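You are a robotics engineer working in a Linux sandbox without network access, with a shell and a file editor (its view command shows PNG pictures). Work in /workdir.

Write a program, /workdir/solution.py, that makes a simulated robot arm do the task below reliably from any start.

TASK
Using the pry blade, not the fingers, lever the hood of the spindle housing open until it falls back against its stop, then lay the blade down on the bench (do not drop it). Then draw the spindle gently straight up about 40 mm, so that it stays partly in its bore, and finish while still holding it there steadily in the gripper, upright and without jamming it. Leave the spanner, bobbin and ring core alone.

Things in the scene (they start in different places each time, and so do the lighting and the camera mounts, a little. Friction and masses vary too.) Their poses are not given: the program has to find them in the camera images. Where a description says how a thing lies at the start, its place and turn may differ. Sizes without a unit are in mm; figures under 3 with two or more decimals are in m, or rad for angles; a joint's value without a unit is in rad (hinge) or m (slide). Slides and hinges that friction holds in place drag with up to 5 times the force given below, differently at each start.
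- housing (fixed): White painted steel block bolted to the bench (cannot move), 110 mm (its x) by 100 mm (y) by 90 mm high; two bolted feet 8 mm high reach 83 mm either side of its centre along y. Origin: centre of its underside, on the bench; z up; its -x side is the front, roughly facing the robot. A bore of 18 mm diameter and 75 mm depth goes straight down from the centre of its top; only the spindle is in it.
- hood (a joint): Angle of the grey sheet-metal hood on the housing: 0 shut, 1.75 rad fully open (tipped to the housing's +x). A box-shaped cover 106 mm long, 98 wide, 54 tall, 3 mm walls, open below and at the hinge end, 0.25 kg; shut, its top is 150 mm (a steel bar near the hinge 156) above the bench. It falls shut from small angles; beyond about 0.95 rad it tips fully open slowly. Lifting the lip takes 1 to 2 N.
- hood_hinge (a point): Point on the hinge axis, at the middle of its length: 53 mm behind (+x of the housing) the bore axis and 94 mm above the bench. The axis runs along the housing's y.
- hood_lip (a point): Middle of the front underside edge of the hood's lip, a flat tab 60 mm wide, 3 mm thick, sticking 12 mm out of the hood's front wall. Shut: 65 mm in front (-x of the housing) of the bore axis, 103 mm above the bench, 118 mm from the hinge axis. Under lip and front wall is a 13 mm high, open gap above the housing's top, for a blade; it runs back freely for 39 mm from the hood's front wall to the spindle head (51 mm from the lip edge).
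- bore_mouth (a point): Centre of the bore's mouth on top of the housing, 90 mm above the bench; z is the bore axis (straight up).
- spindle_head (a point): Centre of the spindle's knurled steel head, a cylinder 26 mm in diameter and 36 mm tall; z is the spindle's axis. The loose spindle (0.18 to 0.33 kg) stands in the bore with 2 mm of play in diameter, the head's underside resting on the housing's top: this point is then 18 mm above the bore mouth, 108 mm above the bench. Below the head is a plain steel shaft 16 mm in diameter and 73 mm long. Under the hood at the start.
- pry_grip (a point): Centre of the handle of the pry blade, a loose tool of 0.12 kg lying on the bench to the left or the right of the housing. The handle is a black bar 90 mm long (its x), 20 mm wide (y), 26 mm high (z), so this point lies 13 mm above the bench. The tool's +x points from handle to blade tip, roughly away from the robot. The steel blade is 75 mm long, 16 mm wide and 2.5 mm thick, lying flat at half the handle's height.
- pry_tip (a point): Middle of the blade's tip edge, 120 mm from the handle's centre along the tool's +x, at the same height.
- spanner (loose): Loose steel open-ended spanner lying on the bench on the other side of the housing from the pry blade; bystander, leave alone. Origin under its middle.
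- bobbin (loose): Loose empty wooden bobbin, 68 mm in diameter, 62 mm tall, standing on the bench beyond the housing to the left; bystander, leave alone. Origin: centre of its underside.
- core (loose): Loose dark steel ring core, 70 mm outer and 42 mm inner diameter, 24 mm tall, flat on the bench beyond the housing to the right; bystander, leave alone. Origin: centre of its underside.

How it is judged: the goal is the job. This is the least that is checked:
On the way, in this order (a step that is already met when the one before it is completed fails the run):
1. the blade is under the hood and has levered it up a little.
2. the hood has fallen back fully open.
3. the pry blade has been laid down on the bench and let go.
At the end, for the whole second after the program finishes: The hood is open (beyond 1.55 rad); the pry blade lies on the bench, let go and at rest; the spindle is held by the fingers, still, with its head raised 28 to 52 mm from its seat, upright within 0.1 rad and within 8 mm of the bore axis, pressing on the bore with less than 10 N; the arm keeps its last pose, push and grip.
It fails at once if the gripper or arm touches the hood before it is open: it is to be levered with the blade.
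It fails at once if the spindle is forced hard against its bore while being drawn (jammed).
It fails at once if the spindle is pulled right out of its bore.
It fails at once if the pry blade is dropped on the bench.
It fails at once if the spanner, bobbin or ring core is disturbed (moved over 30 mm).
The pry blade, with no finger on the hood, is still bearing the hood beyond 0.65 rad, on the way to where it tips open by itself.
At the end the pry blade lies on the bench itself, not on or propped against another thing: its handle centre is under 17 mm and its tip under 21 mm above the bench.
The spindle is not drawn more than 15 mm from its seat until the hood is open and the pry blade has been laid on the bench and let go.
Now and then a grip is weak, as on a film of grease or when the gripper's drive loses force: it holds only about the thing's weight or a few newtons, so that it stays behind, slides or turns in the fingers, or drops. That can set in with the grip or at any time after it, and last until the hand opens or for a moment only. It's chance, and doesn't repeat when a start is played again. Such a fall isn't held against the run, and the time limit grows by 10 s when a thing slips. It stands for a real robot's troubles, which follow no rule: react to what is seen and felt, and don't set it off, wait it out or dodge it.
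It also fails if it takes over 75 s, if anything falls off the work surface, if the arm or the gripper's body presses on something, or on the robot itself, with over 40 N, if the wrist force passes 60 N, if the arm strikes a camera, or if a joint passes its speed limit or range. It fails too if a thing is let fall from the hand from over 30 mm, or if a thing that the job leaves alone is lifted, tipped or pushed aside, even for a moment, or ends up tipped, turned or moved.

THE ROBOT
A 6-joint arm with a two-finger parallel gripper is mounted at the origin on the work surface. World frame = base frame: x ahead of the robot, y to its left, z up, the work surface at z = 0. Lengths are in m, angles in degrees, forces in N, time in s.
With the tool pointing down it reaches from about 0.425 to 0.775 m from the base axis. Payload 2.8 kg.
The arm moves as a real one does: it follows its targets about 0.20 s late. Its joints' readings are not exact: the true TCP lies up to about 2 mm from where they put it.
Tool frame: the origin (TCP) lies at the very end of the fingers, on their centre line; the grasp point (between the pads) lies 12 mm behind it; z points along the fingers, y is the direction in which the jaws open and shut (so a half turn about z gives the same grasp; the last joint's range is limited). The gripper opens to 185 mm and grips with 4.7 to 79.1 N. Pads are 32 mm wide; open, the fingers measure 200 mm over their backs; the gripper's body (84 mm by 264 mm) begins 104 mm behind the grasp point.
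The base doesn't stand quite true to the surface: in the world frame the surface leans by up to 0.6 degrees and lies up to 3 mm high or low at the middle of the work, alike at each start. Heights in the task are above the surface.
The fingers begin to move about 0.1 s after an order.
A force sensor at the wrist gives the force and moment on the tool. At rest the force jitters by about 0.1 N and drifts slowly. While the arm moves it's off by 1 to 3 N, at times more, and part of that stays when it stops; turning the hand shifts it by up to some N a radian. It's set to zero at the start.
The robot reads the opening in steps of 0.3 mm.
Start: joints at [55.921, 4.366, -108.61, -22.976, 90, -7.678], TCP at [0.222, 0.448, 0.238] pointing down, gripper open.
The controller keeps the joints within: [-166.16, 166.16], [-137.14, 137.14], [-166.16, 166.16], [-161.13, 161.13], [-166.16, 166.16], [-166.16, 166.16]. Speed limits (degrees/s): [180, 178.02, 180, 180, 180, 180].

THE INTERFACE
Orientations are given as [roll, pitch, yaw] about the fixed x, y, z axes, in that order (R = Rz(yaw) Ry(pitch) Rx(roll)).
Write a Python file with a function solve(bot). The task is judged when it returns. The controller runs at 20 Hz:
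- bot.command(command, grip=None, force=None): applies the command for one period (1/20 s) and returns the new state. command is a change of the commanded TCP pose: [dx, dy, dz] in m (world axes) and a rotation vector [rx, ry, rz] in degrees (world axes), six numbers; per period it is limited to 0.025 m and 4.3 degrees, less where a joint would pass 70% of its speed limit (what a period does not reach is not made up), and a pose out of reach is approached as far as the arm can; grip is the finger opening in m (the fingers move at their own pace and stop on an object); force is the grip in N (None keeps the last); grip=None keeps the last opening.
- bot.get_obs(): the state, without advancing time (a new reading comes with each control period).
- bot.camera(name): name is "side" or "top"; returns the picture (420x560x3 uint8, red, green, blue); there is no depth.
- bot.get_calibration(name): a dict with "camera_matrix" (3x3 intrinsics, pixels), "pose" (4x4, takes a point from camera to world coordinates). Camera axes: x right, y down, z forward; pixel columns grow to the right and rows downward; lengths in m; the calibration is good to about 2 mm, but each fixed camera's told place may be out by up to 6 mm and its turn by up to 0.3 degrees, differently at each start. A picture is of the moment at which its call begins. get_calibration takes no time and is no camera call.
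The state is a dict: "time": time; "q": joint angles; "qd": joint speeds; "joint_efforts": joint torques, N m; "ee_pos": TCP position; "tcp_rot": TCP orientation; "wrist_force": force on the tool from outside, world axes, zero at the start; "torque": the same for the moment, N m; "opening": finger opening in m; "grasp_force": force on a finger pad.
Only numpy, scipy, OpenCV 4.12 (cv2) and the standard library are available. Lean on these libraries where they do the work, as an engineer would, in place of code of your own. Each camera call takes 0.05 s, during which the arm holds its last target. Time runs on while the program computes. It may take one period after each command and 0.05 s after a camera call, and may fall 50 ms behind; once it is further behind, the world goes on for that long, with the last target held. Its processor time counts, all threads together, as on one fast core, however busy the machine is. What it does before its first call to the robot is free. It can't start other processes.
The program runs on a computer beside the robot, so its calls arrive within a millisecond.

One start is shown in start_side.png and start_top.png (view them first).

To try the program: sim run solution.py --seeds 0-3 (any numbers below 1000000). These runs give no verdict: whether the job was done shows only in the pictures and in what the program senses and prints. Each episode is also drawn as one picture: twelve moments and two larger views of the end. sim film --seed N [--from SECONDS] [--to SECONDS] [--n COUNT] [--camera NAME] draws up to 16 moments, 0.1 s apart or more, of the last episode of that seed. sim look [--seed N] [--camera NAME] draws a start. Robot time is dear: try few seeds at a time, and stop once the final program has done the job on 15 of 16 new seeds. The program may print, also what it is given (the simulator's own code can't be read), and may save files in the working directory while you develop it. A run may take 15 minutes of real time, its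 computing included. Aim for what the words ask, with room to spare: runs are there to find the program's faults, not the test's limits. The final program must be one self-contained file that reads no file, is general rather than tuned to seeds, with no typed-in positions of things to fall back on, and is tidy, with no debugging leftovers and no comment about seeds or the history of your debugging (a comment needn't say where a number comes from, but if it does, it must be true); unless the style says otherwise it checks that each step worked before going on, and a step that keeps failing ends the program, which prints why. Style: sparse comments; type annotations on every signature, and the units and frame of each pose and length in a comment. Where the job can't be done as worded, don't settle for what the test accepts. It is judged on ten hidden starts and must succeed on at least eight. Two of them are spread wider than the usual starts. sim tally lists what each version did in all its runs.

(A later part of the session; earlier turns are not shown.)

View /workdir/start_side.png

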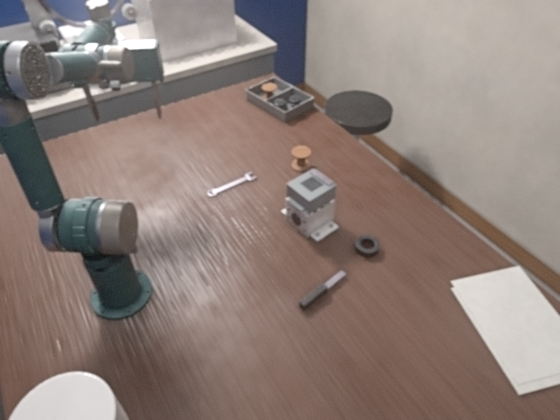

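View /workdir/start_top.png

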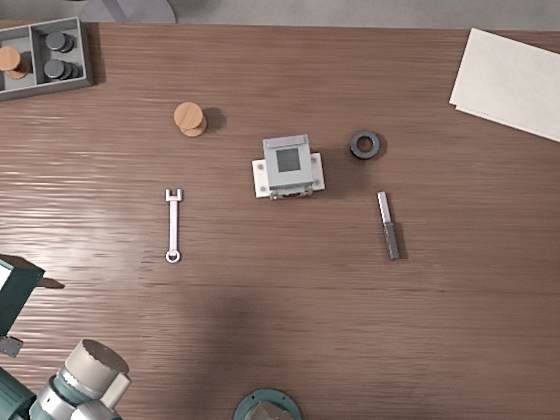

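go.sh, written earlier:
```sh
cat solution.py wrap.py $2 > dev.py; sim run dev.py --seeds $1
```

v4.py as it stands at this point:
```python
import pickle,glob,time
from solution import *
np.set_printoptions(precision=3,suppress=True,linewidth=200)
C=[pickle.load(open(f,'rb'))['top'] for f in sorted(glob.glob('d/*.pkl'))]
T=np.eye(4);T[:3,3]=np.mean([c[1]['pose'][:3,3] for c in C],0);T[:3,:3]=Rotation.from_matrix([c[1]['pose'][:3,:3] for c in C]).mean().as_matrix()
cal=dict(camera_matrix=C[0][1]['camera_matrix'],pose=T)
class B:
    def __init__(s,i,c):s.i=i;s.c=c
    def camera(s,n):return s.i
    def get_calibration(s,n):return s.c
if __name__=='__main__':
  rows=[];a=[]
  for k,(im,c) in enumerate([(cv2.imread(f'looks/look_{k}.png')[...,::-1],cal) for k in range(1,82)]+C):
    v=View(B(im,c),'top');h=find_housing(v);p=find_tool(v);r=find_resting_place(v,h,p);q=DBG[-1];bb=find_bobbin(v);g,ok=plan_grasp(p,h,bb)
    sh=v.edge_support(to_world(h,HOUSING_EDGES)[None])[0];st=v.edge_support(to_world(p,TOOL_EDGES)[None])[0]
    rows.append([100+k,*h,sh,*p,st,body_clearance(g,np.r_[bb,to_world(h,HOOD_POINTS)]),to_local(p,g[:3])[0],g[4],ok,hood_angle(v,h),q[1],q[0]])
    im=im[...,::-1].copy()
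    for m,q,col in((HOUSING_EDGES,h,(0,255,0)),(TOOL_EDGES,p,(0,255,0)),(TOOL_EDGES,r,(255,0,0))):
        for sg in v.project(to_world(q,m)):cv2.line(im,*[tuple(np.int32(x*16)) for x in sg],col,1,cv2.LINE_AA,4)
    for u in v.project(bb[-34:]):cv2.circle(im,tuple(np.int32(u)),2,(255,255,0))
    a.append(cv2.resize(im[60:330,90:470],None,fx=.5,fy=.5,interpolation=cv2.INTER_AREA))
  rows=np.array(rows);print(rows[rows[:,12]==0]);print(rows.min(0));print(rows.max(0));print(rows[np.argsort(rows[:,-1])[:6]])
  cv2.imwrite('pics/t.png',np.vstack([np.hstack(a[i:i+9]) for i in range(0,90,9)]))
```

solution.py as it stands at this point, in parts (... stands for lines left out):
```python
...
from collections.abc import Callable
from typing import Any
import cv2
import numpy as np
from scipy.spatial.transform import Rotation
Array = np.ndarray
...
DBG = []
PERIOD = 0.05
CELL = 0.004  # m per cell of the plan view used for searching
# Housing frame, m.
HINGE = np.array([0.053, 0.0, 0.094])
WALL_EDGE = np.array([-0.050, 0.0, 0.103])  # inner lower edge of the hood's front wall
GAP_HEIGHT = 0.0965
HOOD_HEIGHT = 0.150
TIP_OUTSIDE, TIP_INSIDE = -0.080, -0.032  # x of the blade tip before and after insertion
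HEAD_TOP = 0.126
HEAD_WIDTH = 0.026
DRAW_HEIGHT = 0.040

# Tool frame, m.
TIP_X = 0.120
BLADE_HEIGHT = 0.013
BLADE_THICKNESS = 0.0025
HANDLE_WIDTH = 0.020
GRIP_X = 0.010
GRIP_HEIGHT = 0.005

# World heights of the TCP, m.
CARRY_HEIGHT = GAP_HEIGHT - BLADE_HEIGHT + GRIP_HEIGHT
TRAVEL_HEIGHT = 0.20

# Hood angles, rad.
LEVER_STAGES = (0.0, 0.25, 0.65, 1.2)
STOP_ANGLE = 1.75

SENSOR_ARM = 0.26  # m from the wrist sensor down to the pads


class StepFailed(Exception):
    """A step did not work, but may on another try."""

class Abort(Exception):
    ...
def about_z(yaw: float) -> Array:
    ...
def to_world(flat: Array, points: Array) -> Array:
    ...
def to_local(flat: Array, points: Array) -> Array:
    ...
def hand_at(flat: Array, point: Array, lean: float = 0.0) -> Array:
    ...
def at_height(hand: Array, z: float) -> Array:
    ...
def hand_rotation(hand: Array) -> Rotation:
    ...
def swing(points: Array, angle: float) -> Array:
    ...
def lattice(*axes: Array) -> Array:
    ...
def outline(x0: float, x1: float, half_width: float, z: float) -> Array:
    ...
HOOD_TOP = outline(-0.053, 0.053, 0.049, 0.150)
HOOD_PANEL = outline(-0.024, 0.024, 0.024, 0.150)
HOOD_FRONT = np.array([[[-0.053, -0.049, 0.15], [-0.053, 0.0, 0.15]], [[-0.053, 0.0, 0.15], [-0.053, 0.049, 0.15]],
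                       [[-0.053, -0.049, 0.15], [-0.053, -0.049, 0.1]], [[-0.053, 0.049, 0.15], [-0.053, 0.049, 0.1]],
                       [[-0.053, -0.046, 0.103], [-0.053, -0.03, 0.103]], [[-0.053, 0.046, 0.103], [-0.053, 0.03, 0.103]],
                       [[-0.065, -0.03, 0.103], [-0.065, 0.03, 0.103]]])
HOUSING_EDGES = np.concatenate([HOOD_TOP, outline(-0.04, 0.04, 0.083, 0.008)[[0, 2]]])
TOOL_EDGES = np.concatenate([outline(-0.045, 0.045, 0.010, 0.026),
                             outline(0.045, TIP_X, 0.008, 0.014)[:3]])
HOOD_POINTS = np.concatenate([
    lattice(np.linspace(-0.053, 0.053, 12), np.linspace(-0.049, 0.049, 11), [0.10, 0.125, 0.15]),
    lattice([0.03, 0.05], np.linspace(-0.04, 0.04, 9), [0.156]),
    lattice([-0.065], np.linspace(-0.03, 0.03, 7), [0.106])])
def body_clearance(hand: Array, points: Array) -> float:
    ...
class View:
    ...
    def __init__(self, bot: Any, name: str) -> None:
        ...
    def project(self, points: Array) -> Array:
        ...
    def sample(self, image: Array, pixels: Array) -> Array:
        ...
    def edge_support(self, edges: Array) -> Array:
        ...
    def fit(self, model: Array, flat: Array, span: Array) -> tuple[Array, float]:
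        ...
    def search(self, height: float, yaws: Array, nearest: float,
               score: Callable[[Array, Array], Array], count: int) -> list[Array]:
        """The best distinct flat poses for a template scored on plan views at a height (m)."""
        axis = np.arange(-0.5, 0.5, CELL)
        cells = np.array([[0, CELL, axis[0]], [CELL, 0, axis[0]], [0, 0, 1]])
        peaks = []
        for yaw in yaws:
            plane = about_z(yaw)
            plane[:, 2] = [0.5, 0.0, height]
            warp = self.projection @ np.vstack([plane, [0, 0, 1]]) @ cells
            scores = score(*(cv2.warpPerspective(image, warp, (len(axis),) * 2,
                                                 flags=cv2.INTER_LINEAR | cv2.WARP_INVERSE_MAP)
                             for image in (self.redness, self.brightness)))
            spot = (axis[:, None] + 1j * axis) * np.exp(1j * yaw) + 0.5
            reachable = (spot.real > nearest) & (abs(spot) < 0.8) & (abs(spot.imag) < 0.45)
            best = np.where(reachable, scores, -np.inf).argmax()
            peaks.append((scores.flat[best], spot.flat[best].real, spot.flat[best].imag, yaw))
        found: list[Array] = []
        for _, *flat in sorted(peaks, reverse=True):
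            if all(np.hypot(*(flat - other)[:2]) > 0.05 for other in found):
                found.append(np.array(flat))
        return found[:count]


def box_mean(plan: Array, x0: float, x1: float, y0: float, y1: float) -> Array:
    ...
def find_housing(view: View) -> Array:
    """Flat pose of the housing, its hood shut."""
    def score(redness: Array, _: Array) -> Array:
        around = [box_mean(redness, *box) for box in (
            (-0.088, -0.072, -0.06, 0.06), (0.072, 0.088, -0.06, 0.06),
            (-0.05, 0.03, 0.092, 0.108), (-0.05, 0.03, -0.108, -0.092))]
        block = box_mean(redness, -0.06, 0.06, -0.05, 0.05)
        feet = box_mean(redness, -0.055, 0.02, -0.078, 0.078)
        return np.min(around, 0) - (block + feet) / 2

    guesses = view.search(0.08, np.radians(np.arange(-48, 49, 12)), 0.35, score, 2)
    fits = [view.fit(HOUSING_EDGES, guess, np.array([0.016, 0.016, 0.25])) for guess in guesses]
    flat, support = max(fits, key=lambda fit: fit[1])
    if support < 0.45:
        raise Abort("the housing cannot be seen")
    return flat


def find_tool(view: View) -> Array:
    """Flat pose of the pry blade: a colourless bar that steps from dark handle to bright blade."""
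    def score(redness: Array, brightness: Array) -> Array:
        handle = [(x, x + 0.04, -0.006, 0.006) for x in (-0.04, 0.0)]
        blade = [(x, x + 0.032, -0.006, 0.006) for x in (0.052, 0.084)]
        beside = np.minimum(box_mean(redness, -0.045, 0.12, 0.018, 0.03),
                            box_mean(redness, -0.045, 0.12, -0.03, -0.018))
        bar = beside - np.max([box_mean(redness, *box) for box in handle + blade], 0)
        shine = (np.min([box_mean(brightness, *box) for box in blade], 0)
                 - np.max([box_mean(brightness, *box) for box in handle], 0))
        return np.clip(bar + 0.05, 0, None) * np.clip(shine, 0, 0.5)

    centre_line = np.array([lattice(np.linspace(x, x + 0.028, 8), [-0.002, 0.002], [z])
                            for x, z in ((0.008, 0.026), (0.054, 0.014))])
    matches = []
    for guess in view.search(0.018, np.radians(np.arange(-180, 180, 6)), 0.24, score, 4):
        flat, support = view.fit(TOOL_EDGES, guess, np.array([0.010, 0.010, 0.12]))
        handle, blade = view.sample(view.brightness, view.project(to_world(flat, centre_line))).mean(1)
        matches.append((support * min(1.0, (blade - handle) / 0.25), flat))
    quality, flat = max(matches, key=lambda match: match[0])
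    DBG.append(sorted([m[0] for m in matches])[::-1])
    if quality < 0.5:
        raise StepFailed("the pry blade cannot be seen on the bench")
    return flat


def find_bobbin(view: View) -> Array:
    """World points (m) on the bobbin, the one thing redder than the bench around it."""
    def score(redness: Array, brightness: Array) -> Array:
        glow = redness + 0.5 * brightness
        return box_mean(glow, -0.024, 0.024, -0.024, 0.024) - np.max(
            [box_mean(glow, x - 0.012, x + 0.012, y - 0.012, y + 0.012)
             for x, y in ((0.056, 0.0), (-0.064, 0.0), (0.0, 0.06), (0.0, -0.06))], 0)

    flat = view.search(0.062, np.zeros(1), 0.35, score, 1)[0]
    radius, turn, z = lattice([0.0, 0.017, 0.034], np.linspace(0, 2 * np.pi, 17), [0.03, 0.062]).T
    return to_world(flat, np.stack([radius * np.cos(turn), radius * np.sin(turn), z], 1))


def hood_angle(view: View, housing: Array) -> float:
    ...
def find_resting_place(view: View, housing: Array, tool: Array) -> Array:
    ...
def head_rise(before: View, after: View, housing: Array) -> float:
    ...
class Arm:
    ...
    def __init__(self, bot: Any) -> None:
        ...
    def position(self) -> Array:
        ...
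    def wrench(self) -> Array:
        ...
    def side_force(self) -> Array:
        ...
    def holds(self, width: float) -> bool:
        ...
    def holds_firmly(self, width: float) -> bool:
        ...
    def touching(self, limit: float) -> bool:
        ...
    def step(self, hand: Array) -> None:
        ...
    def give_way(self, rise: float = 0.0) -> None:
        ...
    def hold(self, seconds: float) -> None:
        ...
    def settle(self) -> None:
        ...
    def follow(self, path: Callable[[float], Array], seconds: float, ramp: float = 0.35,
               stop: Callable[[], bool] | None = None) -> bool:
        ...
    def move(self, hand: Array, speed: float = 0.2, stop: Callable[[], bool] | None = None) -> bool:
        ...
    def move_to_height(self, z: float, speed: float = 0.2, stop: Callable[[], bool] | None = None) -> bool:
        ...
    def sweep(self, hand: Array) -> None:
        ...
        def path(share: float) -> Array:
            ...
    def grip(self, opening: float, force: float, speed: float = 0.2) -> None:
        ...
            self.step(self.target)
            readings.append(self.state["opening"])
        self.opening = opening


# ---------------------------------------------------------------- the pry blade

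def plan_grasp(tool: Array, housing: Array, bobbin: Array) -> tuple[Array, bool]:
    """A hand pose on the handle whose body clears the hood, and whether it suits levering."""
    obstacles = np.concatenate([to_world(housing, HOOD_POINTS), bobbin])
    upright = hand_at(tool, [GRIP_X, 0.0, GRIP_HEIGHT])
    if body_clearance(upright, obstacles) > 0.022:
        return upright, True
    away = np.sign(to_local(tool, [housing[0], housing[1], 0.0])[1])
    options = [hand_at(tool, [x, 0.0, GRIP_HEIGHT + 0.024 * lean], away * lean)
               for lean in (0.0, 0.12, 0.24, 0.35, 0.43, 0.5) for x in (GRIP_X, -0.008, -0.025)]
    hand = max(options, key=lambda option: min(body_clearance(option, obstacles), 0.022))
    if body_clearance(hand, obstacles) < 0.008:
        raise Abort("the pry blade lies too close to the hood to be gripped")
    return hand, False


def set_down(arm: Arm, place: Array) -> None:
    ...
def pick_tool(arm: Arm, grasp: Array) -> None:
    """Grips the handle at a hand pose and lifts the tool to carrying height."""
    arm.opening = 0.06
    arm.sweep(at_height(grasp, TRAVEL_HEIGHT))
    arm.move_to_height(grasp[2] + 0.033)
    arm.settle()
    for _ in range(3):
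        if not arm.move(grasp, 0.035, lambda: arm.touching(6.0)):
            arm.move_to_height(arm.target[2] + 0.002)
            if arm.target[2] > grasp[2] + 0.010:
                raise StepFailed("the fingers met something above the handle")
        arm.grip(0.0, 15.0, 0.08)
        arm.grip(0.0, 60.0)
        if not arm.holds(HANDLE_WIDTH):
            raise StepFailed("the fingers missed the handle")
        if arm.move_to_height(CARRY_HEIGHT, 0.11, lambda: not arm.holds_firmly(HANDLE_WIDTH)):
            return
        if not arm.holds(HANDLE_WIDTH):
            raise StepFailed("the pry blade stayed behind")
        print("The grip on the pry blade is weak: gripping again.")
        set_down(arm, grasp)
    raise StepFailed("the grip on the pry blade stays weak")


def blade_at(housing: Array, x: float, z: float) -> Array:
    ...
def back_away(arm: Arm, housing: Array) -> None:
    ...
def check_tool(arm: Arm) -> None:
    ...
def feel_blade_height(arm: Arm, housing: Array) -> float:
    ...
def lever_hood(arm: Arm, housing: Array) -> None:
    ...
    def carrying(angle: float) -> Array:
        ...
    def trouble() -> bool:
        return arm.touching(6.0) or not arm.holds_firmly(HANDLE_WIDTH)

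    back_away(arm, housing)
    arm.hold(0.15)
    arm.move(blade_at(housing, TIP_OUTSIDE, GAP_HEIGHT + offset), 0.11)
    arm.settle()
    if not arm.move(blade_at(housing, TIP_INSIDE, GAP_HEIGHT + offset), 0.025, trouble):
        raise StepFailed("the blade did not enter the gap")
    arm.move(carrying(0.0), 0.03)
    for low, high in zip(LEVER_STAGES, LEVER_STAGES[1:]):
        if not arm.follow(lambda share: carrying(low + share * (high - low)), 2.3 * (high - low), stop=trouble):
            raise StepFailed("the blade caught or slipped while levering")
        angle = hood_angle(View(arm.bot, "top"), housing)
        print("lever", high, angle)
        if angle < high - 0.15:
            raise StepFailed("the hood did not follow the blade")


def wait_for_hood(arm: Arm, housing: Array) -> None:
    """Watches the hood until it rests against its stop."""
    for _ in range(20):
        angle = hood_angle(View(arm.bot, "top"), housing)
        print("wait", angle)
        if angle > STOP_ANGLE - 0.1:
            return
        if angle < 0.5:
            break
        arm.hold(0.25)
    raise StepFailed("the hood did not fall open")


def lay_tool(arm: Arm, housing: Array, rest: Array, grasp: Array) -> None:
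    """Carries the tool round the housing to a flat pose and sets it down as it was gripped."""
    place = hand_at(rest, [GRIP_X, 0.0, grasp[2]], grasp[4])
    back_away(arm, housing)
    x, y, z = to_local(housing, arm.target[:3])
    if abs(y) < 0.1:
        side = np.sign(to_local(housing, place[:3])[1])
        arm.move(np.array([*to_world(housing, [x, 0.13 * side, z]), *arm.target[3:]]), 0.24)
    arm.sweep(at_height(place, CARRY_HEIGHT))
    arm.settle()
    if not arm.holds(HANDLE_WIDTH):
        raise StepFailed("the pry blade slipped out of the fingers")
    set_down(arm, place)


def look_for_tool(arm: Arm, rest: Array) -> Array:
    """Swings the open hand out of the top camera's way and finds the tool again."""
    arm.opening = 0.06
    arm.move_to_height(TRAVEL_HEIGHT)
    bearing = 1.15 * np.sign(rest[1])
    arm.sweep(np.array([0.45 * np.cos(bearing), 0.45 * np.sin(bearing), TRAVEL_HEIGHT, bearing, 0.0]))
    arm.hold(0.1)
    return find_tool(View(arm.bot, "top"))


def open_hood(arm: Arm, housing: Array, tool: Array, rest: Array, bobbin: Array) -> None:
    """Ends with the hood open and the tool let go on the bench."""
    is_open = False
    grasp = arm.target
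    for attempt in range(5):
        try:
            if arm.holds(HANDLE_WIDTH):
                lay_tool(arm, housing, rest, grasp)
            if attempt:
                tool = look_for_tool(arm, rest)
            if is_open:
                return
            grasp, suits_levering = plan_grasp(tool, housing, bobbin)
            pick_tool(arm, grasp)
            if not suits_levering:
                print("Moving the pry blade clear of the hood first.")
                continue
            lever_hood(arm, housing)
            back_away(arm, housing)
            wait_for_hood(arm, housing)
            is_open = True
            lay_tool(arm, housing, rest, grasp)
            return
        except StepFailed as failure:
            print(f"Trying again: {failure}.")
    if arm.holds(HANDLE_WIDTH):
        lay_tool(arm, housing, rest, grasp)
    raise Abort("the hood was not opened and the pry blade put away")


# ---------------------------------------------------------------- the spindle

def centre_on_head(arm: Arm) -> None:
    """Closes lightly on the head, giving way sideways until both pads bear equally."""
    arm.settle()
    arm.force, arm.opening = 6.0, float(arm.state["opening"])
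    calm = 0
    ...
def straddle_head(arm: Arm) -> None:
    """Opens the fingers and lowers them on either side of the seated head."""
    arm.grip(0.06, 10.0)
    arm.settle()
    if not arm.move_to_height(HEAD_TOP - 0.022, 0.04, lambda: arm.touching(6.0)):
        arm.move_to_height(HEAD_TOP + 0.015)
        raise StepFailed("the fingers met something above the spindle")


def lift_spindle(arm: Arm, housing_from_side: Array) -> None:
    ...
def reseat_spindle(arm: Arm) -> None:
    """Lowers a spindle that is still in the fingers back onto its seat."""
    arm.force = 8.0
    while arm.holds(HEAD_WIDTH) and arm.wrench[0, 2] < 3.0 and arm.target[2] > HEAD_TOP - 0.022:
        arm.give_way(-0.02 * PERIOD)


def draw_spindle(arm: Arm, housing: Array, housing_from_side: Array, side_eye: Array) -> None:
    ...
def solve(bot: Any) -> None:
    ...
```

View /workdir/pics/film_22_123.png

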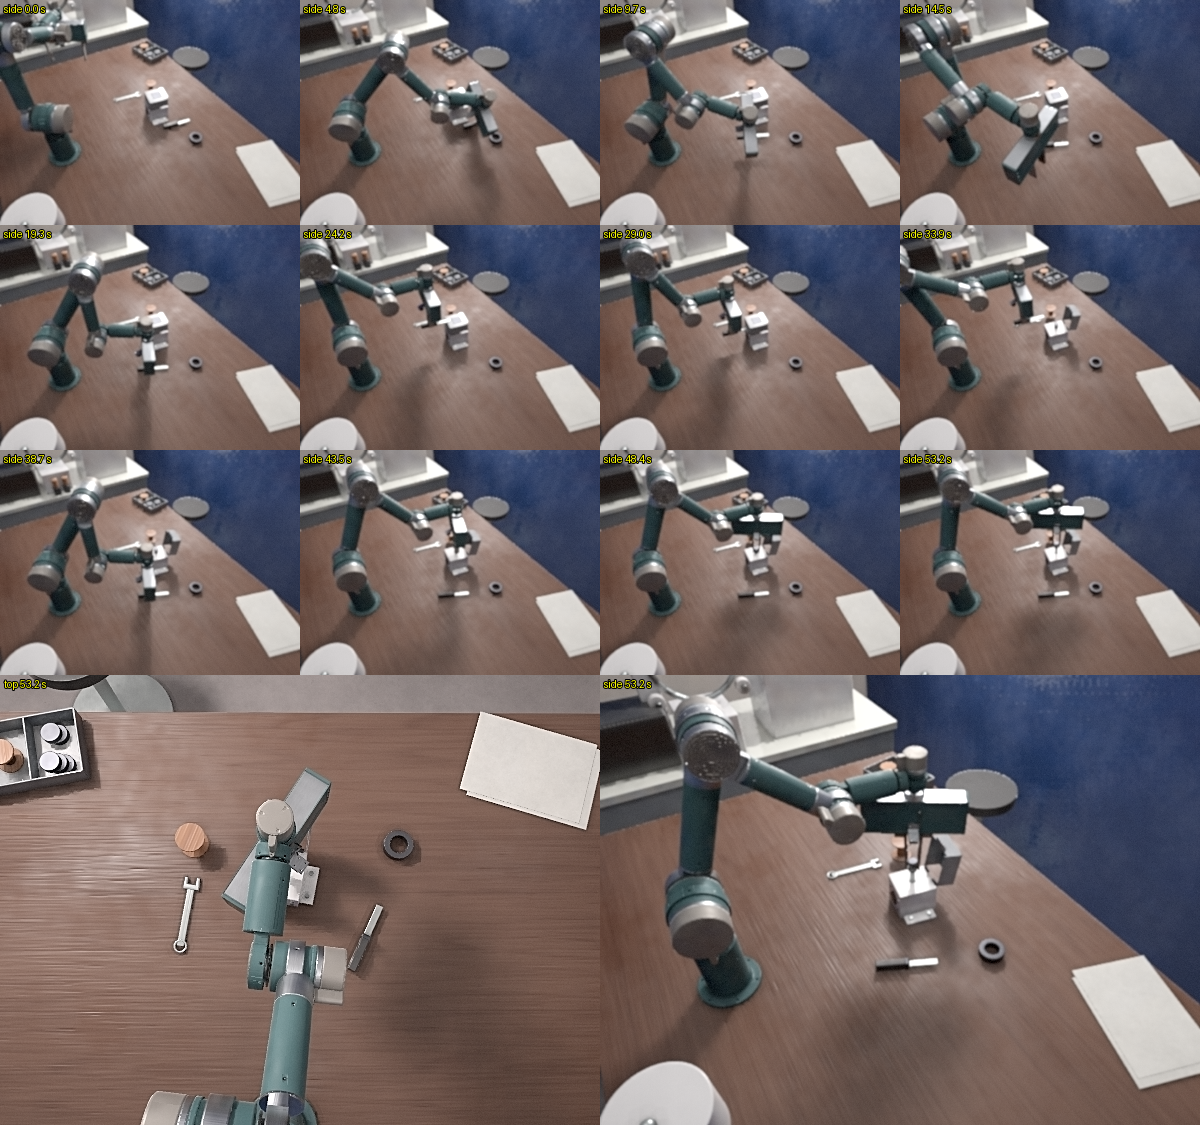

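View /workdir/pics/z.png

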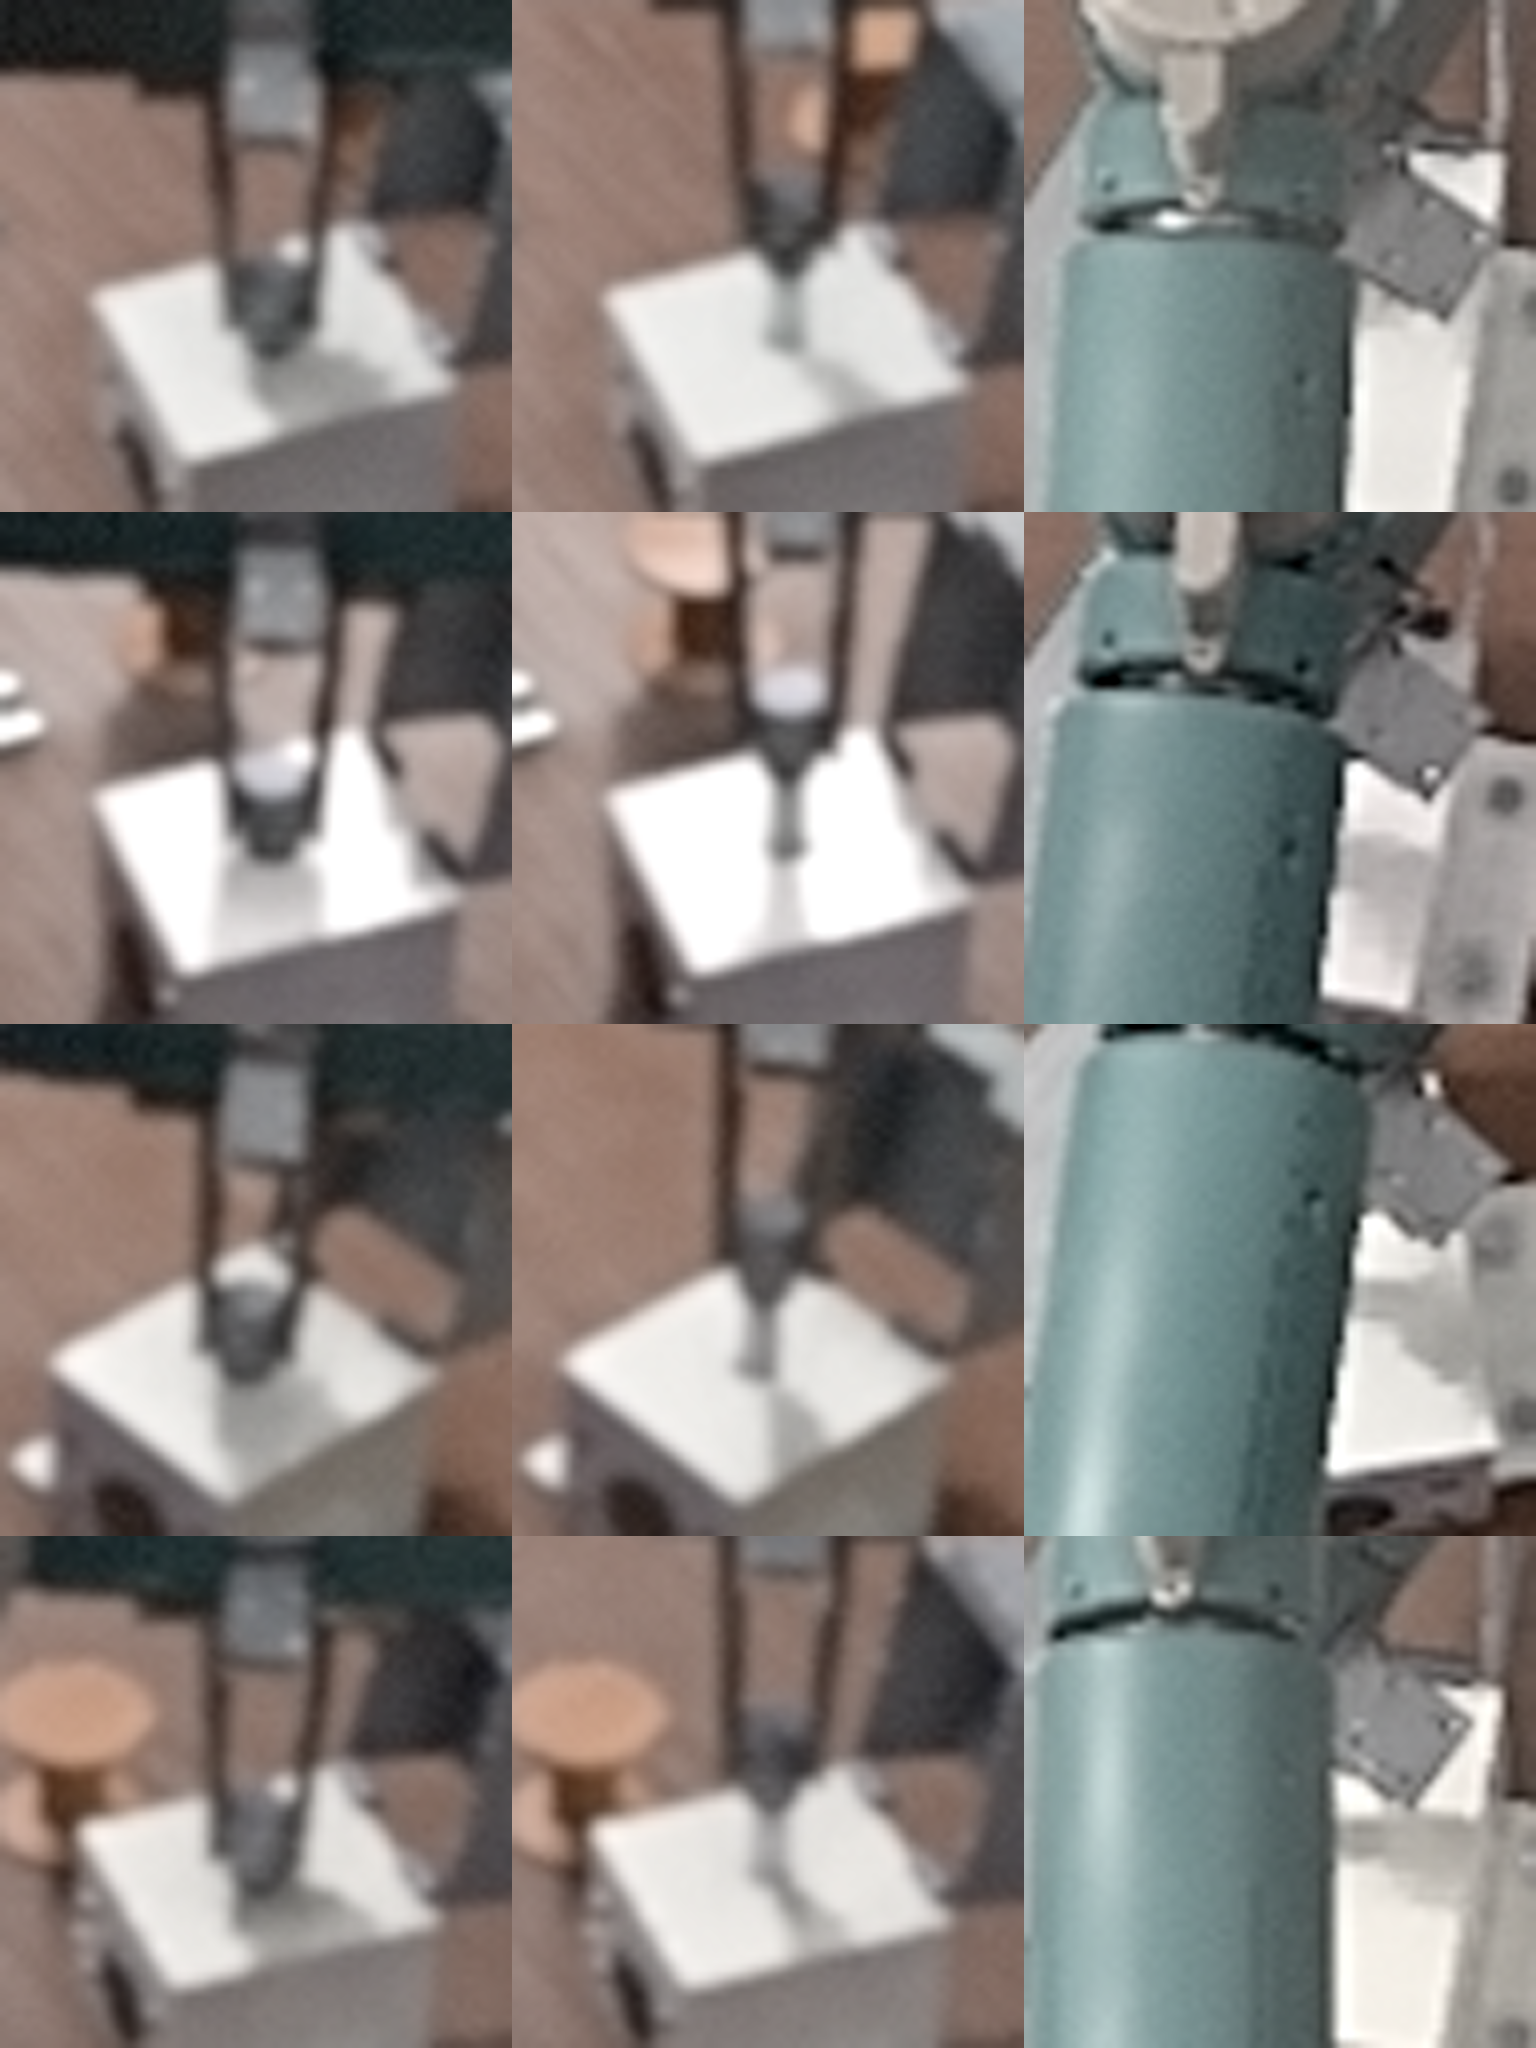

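```bash
cd /workdir; cat > v7.py <<'E'
from v4 import *
def recs():
    for f in sorted(glob.glob('rec/*.pkl')):
        D=pickle.load(open(f,'rb'));yield f,D
if __name__=='__main__':
  ang=np.arange(0.0, STOP_ANGLE + 0.1, 0.025)
  R=[]
  for k,(im,c) in enumerate([(cv2.imread(f'looks/look_{k}.png')[...,::-1],cal) for k in range(1,82)]+C):
    v=View(B(im,c),'top');h=find_housing(v);a=hood_angle(v,h);s=DBG[-1]
    R.append([k+100,a,s[:3].max(),s[20:64].max(),s[64:].max()])
  R=np.array(R);print(R[np.argsort(R[:,2]-R[:,3])[:8]]);print((R[:,2]-R[:,4]).min())
  out=[]
  for f,D in recs():
    tops=[x for x in D['ims'] if x[1]=='top'];h=find_housing(View(B(tops[0][2],D['cal']['top']),''));row=[]
    for t,n,im in tops[-5:-1]:
        v=View(B(im,D['cal']['top']),'');a=hood_angle(v,h);s=DBG[-1];print(f,round(t,1),round(a,3),s.max().round(2),s[abs(ang-a)>.15].max().round(2))
        u=np.int32(v.project(np.r_[h[:2]+[.03,0],.15]));I=cv2.resize(im[...,::-1],None,fx=3,fy=3,interpolation=cv2.INTER_CUBIC)
        for sg in v.project(to_world(h,swing(HOOD_FRONT,a))):cv2.line(I,*[tuple(np.int32((x*3+1)*16)) for x in sg],(0,255,0),1,cv2.LINE_AA,4)
        row.append(I[u[1]*3-150:u[1]*3+150,u[0]*3-150:u[0]*3+150])
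    out.append(np.hstack(row))
  cv2.imwrite('pics/z.png',np.vstack(out[:5]))
E
python3 v7.py; sim tally
```

View /workdir/pics/z.png

```text
[[119.      1.325   0.394   0.468   0.149]
 [133.      0.025   0.423   0.389   0.13 ]
 [116.      0.      0.483   0.431   0.114]
 [159.      0.025   0.435   0.362   0.125]
 [141.      0.      0.47    0.376   0.097]
 [184.      0.      0.521   0.425   0.181]
 [168.      0.025   0.476   0.375   0.15 ]
 [127.      0.      0.579   0.473   0.129]]
0.2447947872175881
rec/0219.pkl 17.7 0.25 0.68 0.46
rec/0219.pkl 18.9 0.625 0.63 0.51
rec/0219.pkl 20.5 1.475 0.66 0.36
rec/0219.pkl 21.2 1.75 0.71 0.43
rec/0981.pkl 17.4 0.25 0.74 0.6
rec/0981.pkl 18.6 0.65 0.75 0.59
rec/0981.pkl 20.1 1.325 0.4 0.35
rec/0981.pkl 20.8 1.75 0.88 0.55
rec/3464.pkl 30.8 0.25 0.62 0.46
rec/3464.pkl 31.9 0.65 0.62 0.51
rec/3464.pkl 33.5 1.475 0.72 0.5
rec/3464.pkl 34.2 1.75 0.68 0.56
rec/5883.pkl 30.3 0.25 0.72 0.5
rec/5883.pkl 31.5 0.65 0.81 0.6
rec/5883.pkl 33.0 1.475 0.71 0.4
rec/5883.pkl 33.7 1.75 0.69 0.56
rec/6392.pkl 26.9 1.5 0.82 0.51
rec/6392.pkl 27.7 1.75 0.73 0.69
rec/6392.pkl 48.1 1.275 0.34 0.34
rec/6392.pkl 51.7 1.175 0.34 0.31
version 1, cap.py: 16 runs, on seeds 0-15; peak wrist force 0 N, highest fall 0 mm, largest shift of a thing to be left alone 0 mm
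version 2, ex.py: 1 runs, on seeds 0; peak wrist force 30 N, highest fall 0 mm, largest shift of a thing to be left alone 0 mm
version 3, dev.py: 1 runs, on seeds 0; peak wrist force 19 N, highest fall 0 mm, largest shift of a thing to be left alone 0 mm
version 4, dev.py: 4 runs, on seeds 122-125; peak wrist force 18 N, highest fall 0 mm, largest shift of a thing to be left alone 0 mm
The program as it stands hasn't run.
```

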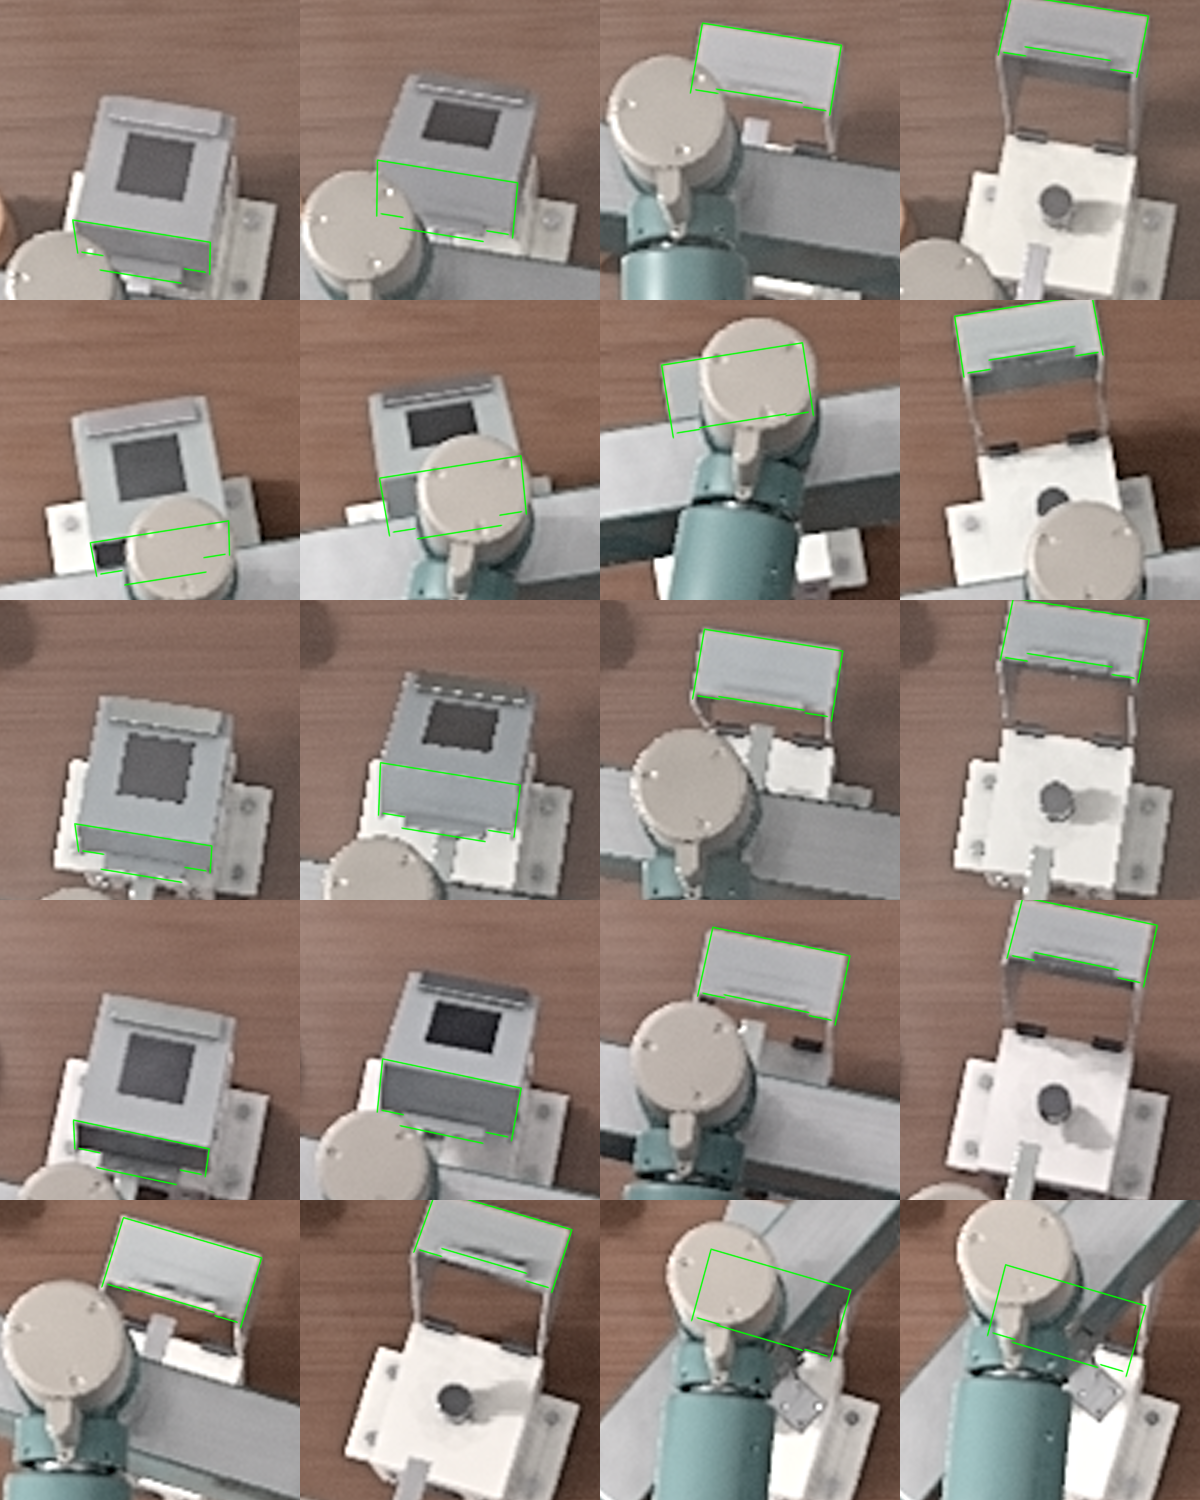

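```bash
cd /workdir; python3 - <<'E'
s=open('solution.py').read()
def rep(a,b):
    global s
    assert a in s,a
    s=s.replace(a,b)
rep('''count: int) -> list[Array]:
        """The best distinct flat poses for a template scored on plan views at a height (m)."""''','''count: int) -> list[tuple[Array, float]]:
        """The best distinct flat poses, with scores, of a template on plan views at a height (m)."""''')
rep('''        found: list[Array] = []
        for _, *flat in sorted(peaks, reverse=True):
            if all(np.hypot(*(flat - other)[:2]) > 0.05 for other in found):
                found.append(np.array(flat))''','''        found: list[tuple[Array, float]] = []
        for peak, *flat in sorted(peaks, reverse=True):
            if all(np.hypot(*(flat - other)[:2]) > 0.05 for other, _ in found):
                found.append((np.array(flat), float(peak)))''')
rep("for guess in guesses]","for guess, _ in guesses]")
rep("for guess in view.search(0.018","for guess, peak in view.search(0.018")
rep('''        matches.append((support * min(1.0, (blade - handle) / 0.25), flat))
    quality, flat = max(matches, key=lambda match: match[0])
    DBG.append(sorted([m[0] for m in matches])[::-1])
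    if quality < 0.5:
        raise StepFailed("the pry blade cannot be seen on the bench")
    return flat
''','''        quality = support * min(1.0, (blade - handle) / 0.25)
        if quality > 0.5:
            matches.append((quality ** 2 * peak, flat))
    if not matches:
        raise StepFailed("the pry blade cannot be seen on the bench")
    DBG.append(sorted([m[0] for m in matches]+[0])[::-1])
    return max(matches, key=lambda match: match[0])[1]
''')
rep("flat = view.search(0.062, np.zeros(1), 0.35, score, 1)[0]","flat, _ = view.search(0.062, np.zeros(1), 0.35, score, 1)[0]")
rep('''def plan_grasp(tool: Array, housing: Array, bobbin: Array) -> tuple[Array, bool]:
    """A hand pose on the handle whose body clears the hood, and whether it suits levering."""
    obstacles = np.concatenate([to_world(housing, HOOD_POINTS), bobbin])
''','''def plan_grasp(tool: Array, housing: Array, obstacles: Array) -> tuple[Array, bool]:
    """A hand pose on the handle whose body clears some world points, and whether it suits levering."""
    if abs(tool[2] - np.arctan2(tool[1], tool[0])) > 2.6:
        raise Abort("the pry blade points at the robot, beyond the turn of the wrist")
''')
rep('''        angle = hood_angle(View(arm.bot, "top"), housing)
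        print("lever", high, angle)
        if angle < high - 0.15:
''','''        if high < TIPPING_ANGLE and hood_angle(View(arm.bot, "top"), housing) < high - 0.15:
''')
rep("STOP_ANGLE = 1.75\n","TIPPING_ANGLE = 0.95\nSTOP_ANGLE = 1.75\n")
i=s.index("def wait_for_hood");j=s.index("def lay_tool")
s=s[:i]+'''def hood_falls_open(arm: Arm, housing: Array) -> bool:
    """Watches a hood that is past tipping until it rests against its stop."""
    for _ in range(12):
        angle = hood_angle(View(arm.bot, "top"), housing)
        if not TIPPING_ANGLE - 0.2 < angle < STOP_ANGLE - 0.11:
            break
        arm.hold(0.2)
    return angle >= STOP_ANGLE - 0.11


'''+s[j:]
rep('''    arm.opening = 0.06
    arm.move_to_height(TRAVEL_HEIGHT)''','''    arm.opening = 0.06
    arm.hold(0.15)
    arm.move_to_height(TRAVEL_HEIGHT)''')
i=s.index("def open_hood");j=s.index("# ---------------------------------------------------------------- the spindle")
s=s[:i]+'''def open_hood(arm: Arm, housing: Array, tool: Array, rest: Array, bobbin: Array) -> None:
    """Ends with the hood open and the tool laid on the bench; each retry starts from a fresh grip."""
    levered = is_open = False
    grasp = arm.target
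    for attempt in range(6):
        try:
            if not arm.holds(HANDLE_WIDTH):
                if attempt:
                    tool = look_for_tool(arm, rest)
                    is_open = is_open or (levered and hood_falls_open(arm, housing))
                hood = to_world(housing, swing(HOOD_POINTS, STOP_ANGLE * is_open))
                grasp, suits_levering = plan_grasp(tool, housing, np.concatenate([hood, bobbin]))
                pick_tool(arm, grasp)
                if not suits_levering:
                    print("Moving the pry blade clear of the hood.")
                elif not is_open:
                    levered = True
                    lever_hood(arm, housing)
            back_away(arm, housing)
            is_open = is_open or (levered and hood_falls_open(arm, housing))
            lay_tool(arm, housing, rest, grasp)
            if is_open:
                return
        except StepFailed as failure:
            print(f"Trying again: {failure}.")
    if arm.holds(HANDLE_WIDTH):
        back_away(arm, housing)
        lay_tool(arm, housing, rest, grasp)
    raise Abort("the pry blade could not be laid down" if is_open else "the hood could not be opened")


'''+s[j:]
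rep('''    place = hand_at(rest, [GRIP_X, 0.0, grasp[2]], grasp[4])
    back_away(arm, housing)
''','''    place = hand_at(rest, [GRIP_X, 0.0, grasp[2]], grasp[4])
''')
rep("HEAD_TOP - 0.022","HEAD_GRIP")
rep("HEAD_WIDTH = 0.026\n","HEAD_GRIP = 0.109  # TCP height; a head that slides far down leaves the pads, which is felt\nHEAD_WIDTH = 0.026\n")
rep("DRAW_HEIGHT = 0.040","DRAW_HEIGHT = 0.041")
open('solution.py','w').write(s)
s=open('v4.py').read()
s=s.replace("plan_grasp(p,h,bb)","plan_grasp(p,h,np.r_[bb,to_world(h,HOOD_POINTS)])").replace("q[1],q[0]","q[0]/(q[1]+1e-3)").replace("print(rows[rows[:,12]==0]);","")
open('v4.py','w').write(s)
E
python3 v4.py; sh go.sh 144-148
```

```text
[100.      0.476  -0.166  -0.315   0.593   0.3    -0.36   -0.773   0.677   0.022  -0.025  -0.35    0.      0.      3.972]
[196.      0.686   0.161   0.33    0.873   0.572   0.351   0.798   0.927   0.306   0.01    0.43    1.      1.325 370.96 ]
[[156.      0.499  -0.101  -0.199   0.808   0.465   0.144  -0.332   0.881   0.047   0.01    0.      1.      0.      3.972]
 [170.      0.568   0.161   0.282   0.768   0.502  -0.248   0.214   0.777   0.208   0.01    0.      1.      0.      5.143]
 [196.      0.515  -0.014  -0.289   0.797   0.525  -0.269   0.302   0.789   0.054   0.01    0.      1.      0.      5.856]
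 [132.      0.551   0.015   0.262   0.873   0.389  -0.18    0.686   0.842   0.126   0.01    0.      1.      0.      6.925]
 [124.      0.66   -0.042   0.168   0.712   0.526  -0.299   0.115   0.833   0.082   0.01    0.      1.      0.      8.4  ]
 [178.      0.55   -0.005   0.163   0.759   0.405  -0.24   -0.09    0.799   0.063   0.01    0.      1.      0.      8.529]]
seed 144: ran (42.12 s, 0.42 s of it while the program computed)
  peaks (forces smoothed over 0.04 s; joint_speed as a share of its limit): {'wrist_N': 14.13, 'joint_speed': 0.43}
  printed:
    [0.5] [ 0.5619 -0.0998 -0.2407] [ 0.5078  0.3249 -0.1719] [0.4095 0.0934 0.2242]
    [10.9] offset 0.002360753322651732
    [23.7] laid [0.4204 0.0961 0.0074] [0.4192 0.0956 0.005  0.2242 0.    ]
    [29.7] centred [ 0.5632 -0.0967  0.109 ]
    [33.7] centred [ 0.5697 -0.099   0.1098]
    [34.1] Trying again: the grip on the spindle gave way.
    [36.5] centred [ 0.5699 -0.0993  0.1097]
    [40.7] end 0.042 [-0.1968  0.0069 -2.9592 -0.0079  0.0042 -0.0056] [ 0.5714 -0.1023 -0.2492]
    [40.7] Done: the hood is open, the pry blade is on the bench and the spindle is held drawn.
    rec 6279
seed 145: ran (55.78 s, 0.63 s of it while the program computed)
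  peaks (forces smoothed over 0.04 s; joint_speed as a share of its limit): {'wrist_N': 14.84, 'joint_speed': 0.43}
  printed:
    [0.6] [ 0.5106 -0.0452 -0.1782] [ 0.5442  0.1509 -0.2942] [0.3849 0.1681 0.4117]
    [6.6] Moving the pry blade clear of the hood.
    [11.2] laid [0.3948 0.1725 0.0104] [ 0.3941  0.1721  0.0079  0.4117 -0.12  ]
    [24.1] offset 0.0010015209060894037
    [37.1] laid [0.395  0.1727 0.0059] [0.3941 0.1721 0.005  0.4117 0.    ]
    [42.4] centred [ 0.5108 -0.045   0.1098]
    [46.1] centred [ 0.5119 -0.0464  0.1097]
    [47.1] Trying again: the spindle binds in its bore.
    [50.2] centred [ 0.5138 -0.0475  0.1097]
    [54.4] end 0.042 [ 0.1077  0.2122 -3.0491 -0.0032 -0.0004 -0.0127] [ 0.5131 -0.0457 -0.1699]
    [54.4] Done: the hood is open, the pry blade is on the bench and the spindle is held drawn.
    rec 4470
seed 146: ran (41.43 s, 0.47 s of it while the program computed)
  peaks (forces smoothed over 0.04 s; joint_speed as a share of its limit): {'wrist_N': 17.3, 'joint_speed': 0.43}
  printed:
    [0.6] [ 0.5837  0.1    -0.0833] [ 0.418  -0.3693 -0.4014] [ 0.4164 -0.0546 -0.1303]
    [13.6] offset -0.0018291083185408563
    [25.9] laid [ 0.4275 -0.0557  0.0118] [ 0.4264 -0.0559  0.005  -0.1303  0.    ]
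    [32.2] centred [0.5819 0.0958 0.1083]
    [35.8] centred [0.5818 0.0933 0.1097]
    [40.0] end 0.04 [ 0.1459 -0.0828 -2.0775 -0.009   0.0137 -0.0034] [ 0.5742  0.0865 -0.0892]
    [40.0] Done: the hood is open, the pry blade is on the bench and the spindle is held drawn.
    rec 3254
seed 147: stopped at 15.89 s: the force at the wrist passed 60 N (15.89 s, 0.52 s of it while the program computed)
  peaks (forces smoothed over 0.04 s; joint_speed as a share of its limit): {'wrist_N': 60.86, 'joint_speed': 0.33}
  printed:
    [0.6] [0.5193 0.0129 0.0376] [ 0.3784 -0.3128 -0.793 ] [ 0.3735 -0.1921 -0.4752]
    [7.1] The grip on the pry blade is weak: gripping again.
    [8.2] laid [ 0.3866 -0.3205  0.0057] [ 0.3854 -0.3199  0.005  -0.793   0.    ]
    [13.1] Trying again: the grip on the pry blade gave way.
seed 148: ran (39.58 s, 0.33 s of it while the program computed)
  peaks (forces smoothed over 0.04 s; joint_speed as a share of its limit): {'wrist_N': 14.75, 'joint_speed': 0.44}
  printed:
    [0.4] [ 0.497  -0.0007  0.1094] [ 0.4081 -0.2579  0.5111] [ 0.3683 -0.2019 -0.5013]
    [12.1] offset -0.0005274397619078885
    [25.2] laid [ 0.3779 -0.2068  0.0059] [ 0.3771 -0.2067  0.005  -0.5013  0.    ]
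    [30.9] centred [0.4978 0.0006 0.1101]
    [34.0] centred [0.4978 0.0017 0.1095]
    [38.2] end 0.04 [ 0.1515 -0.0201 -2.7679  0.0037  0.0085 -0.004 ] [ 0.4975 -0.0007  0.1069]
    [38.2] Done: the hood is open, the pry blade is on the bench and the spindle is held drawn.
    rec 0246
seed 144 drawn, picture: /workdir/pics/film_27_144.png
seed 145 drawn, picture: /workdir/pics/film_27_145.png
seed 146 drawn, picture: /workdir/pics/film_27_146.png
seed 147 drawn, picture: /workdir/pics/film_27_147.png
seed 148 drawn, picture: /workdir/pics/film_27_148.png
5 run
```

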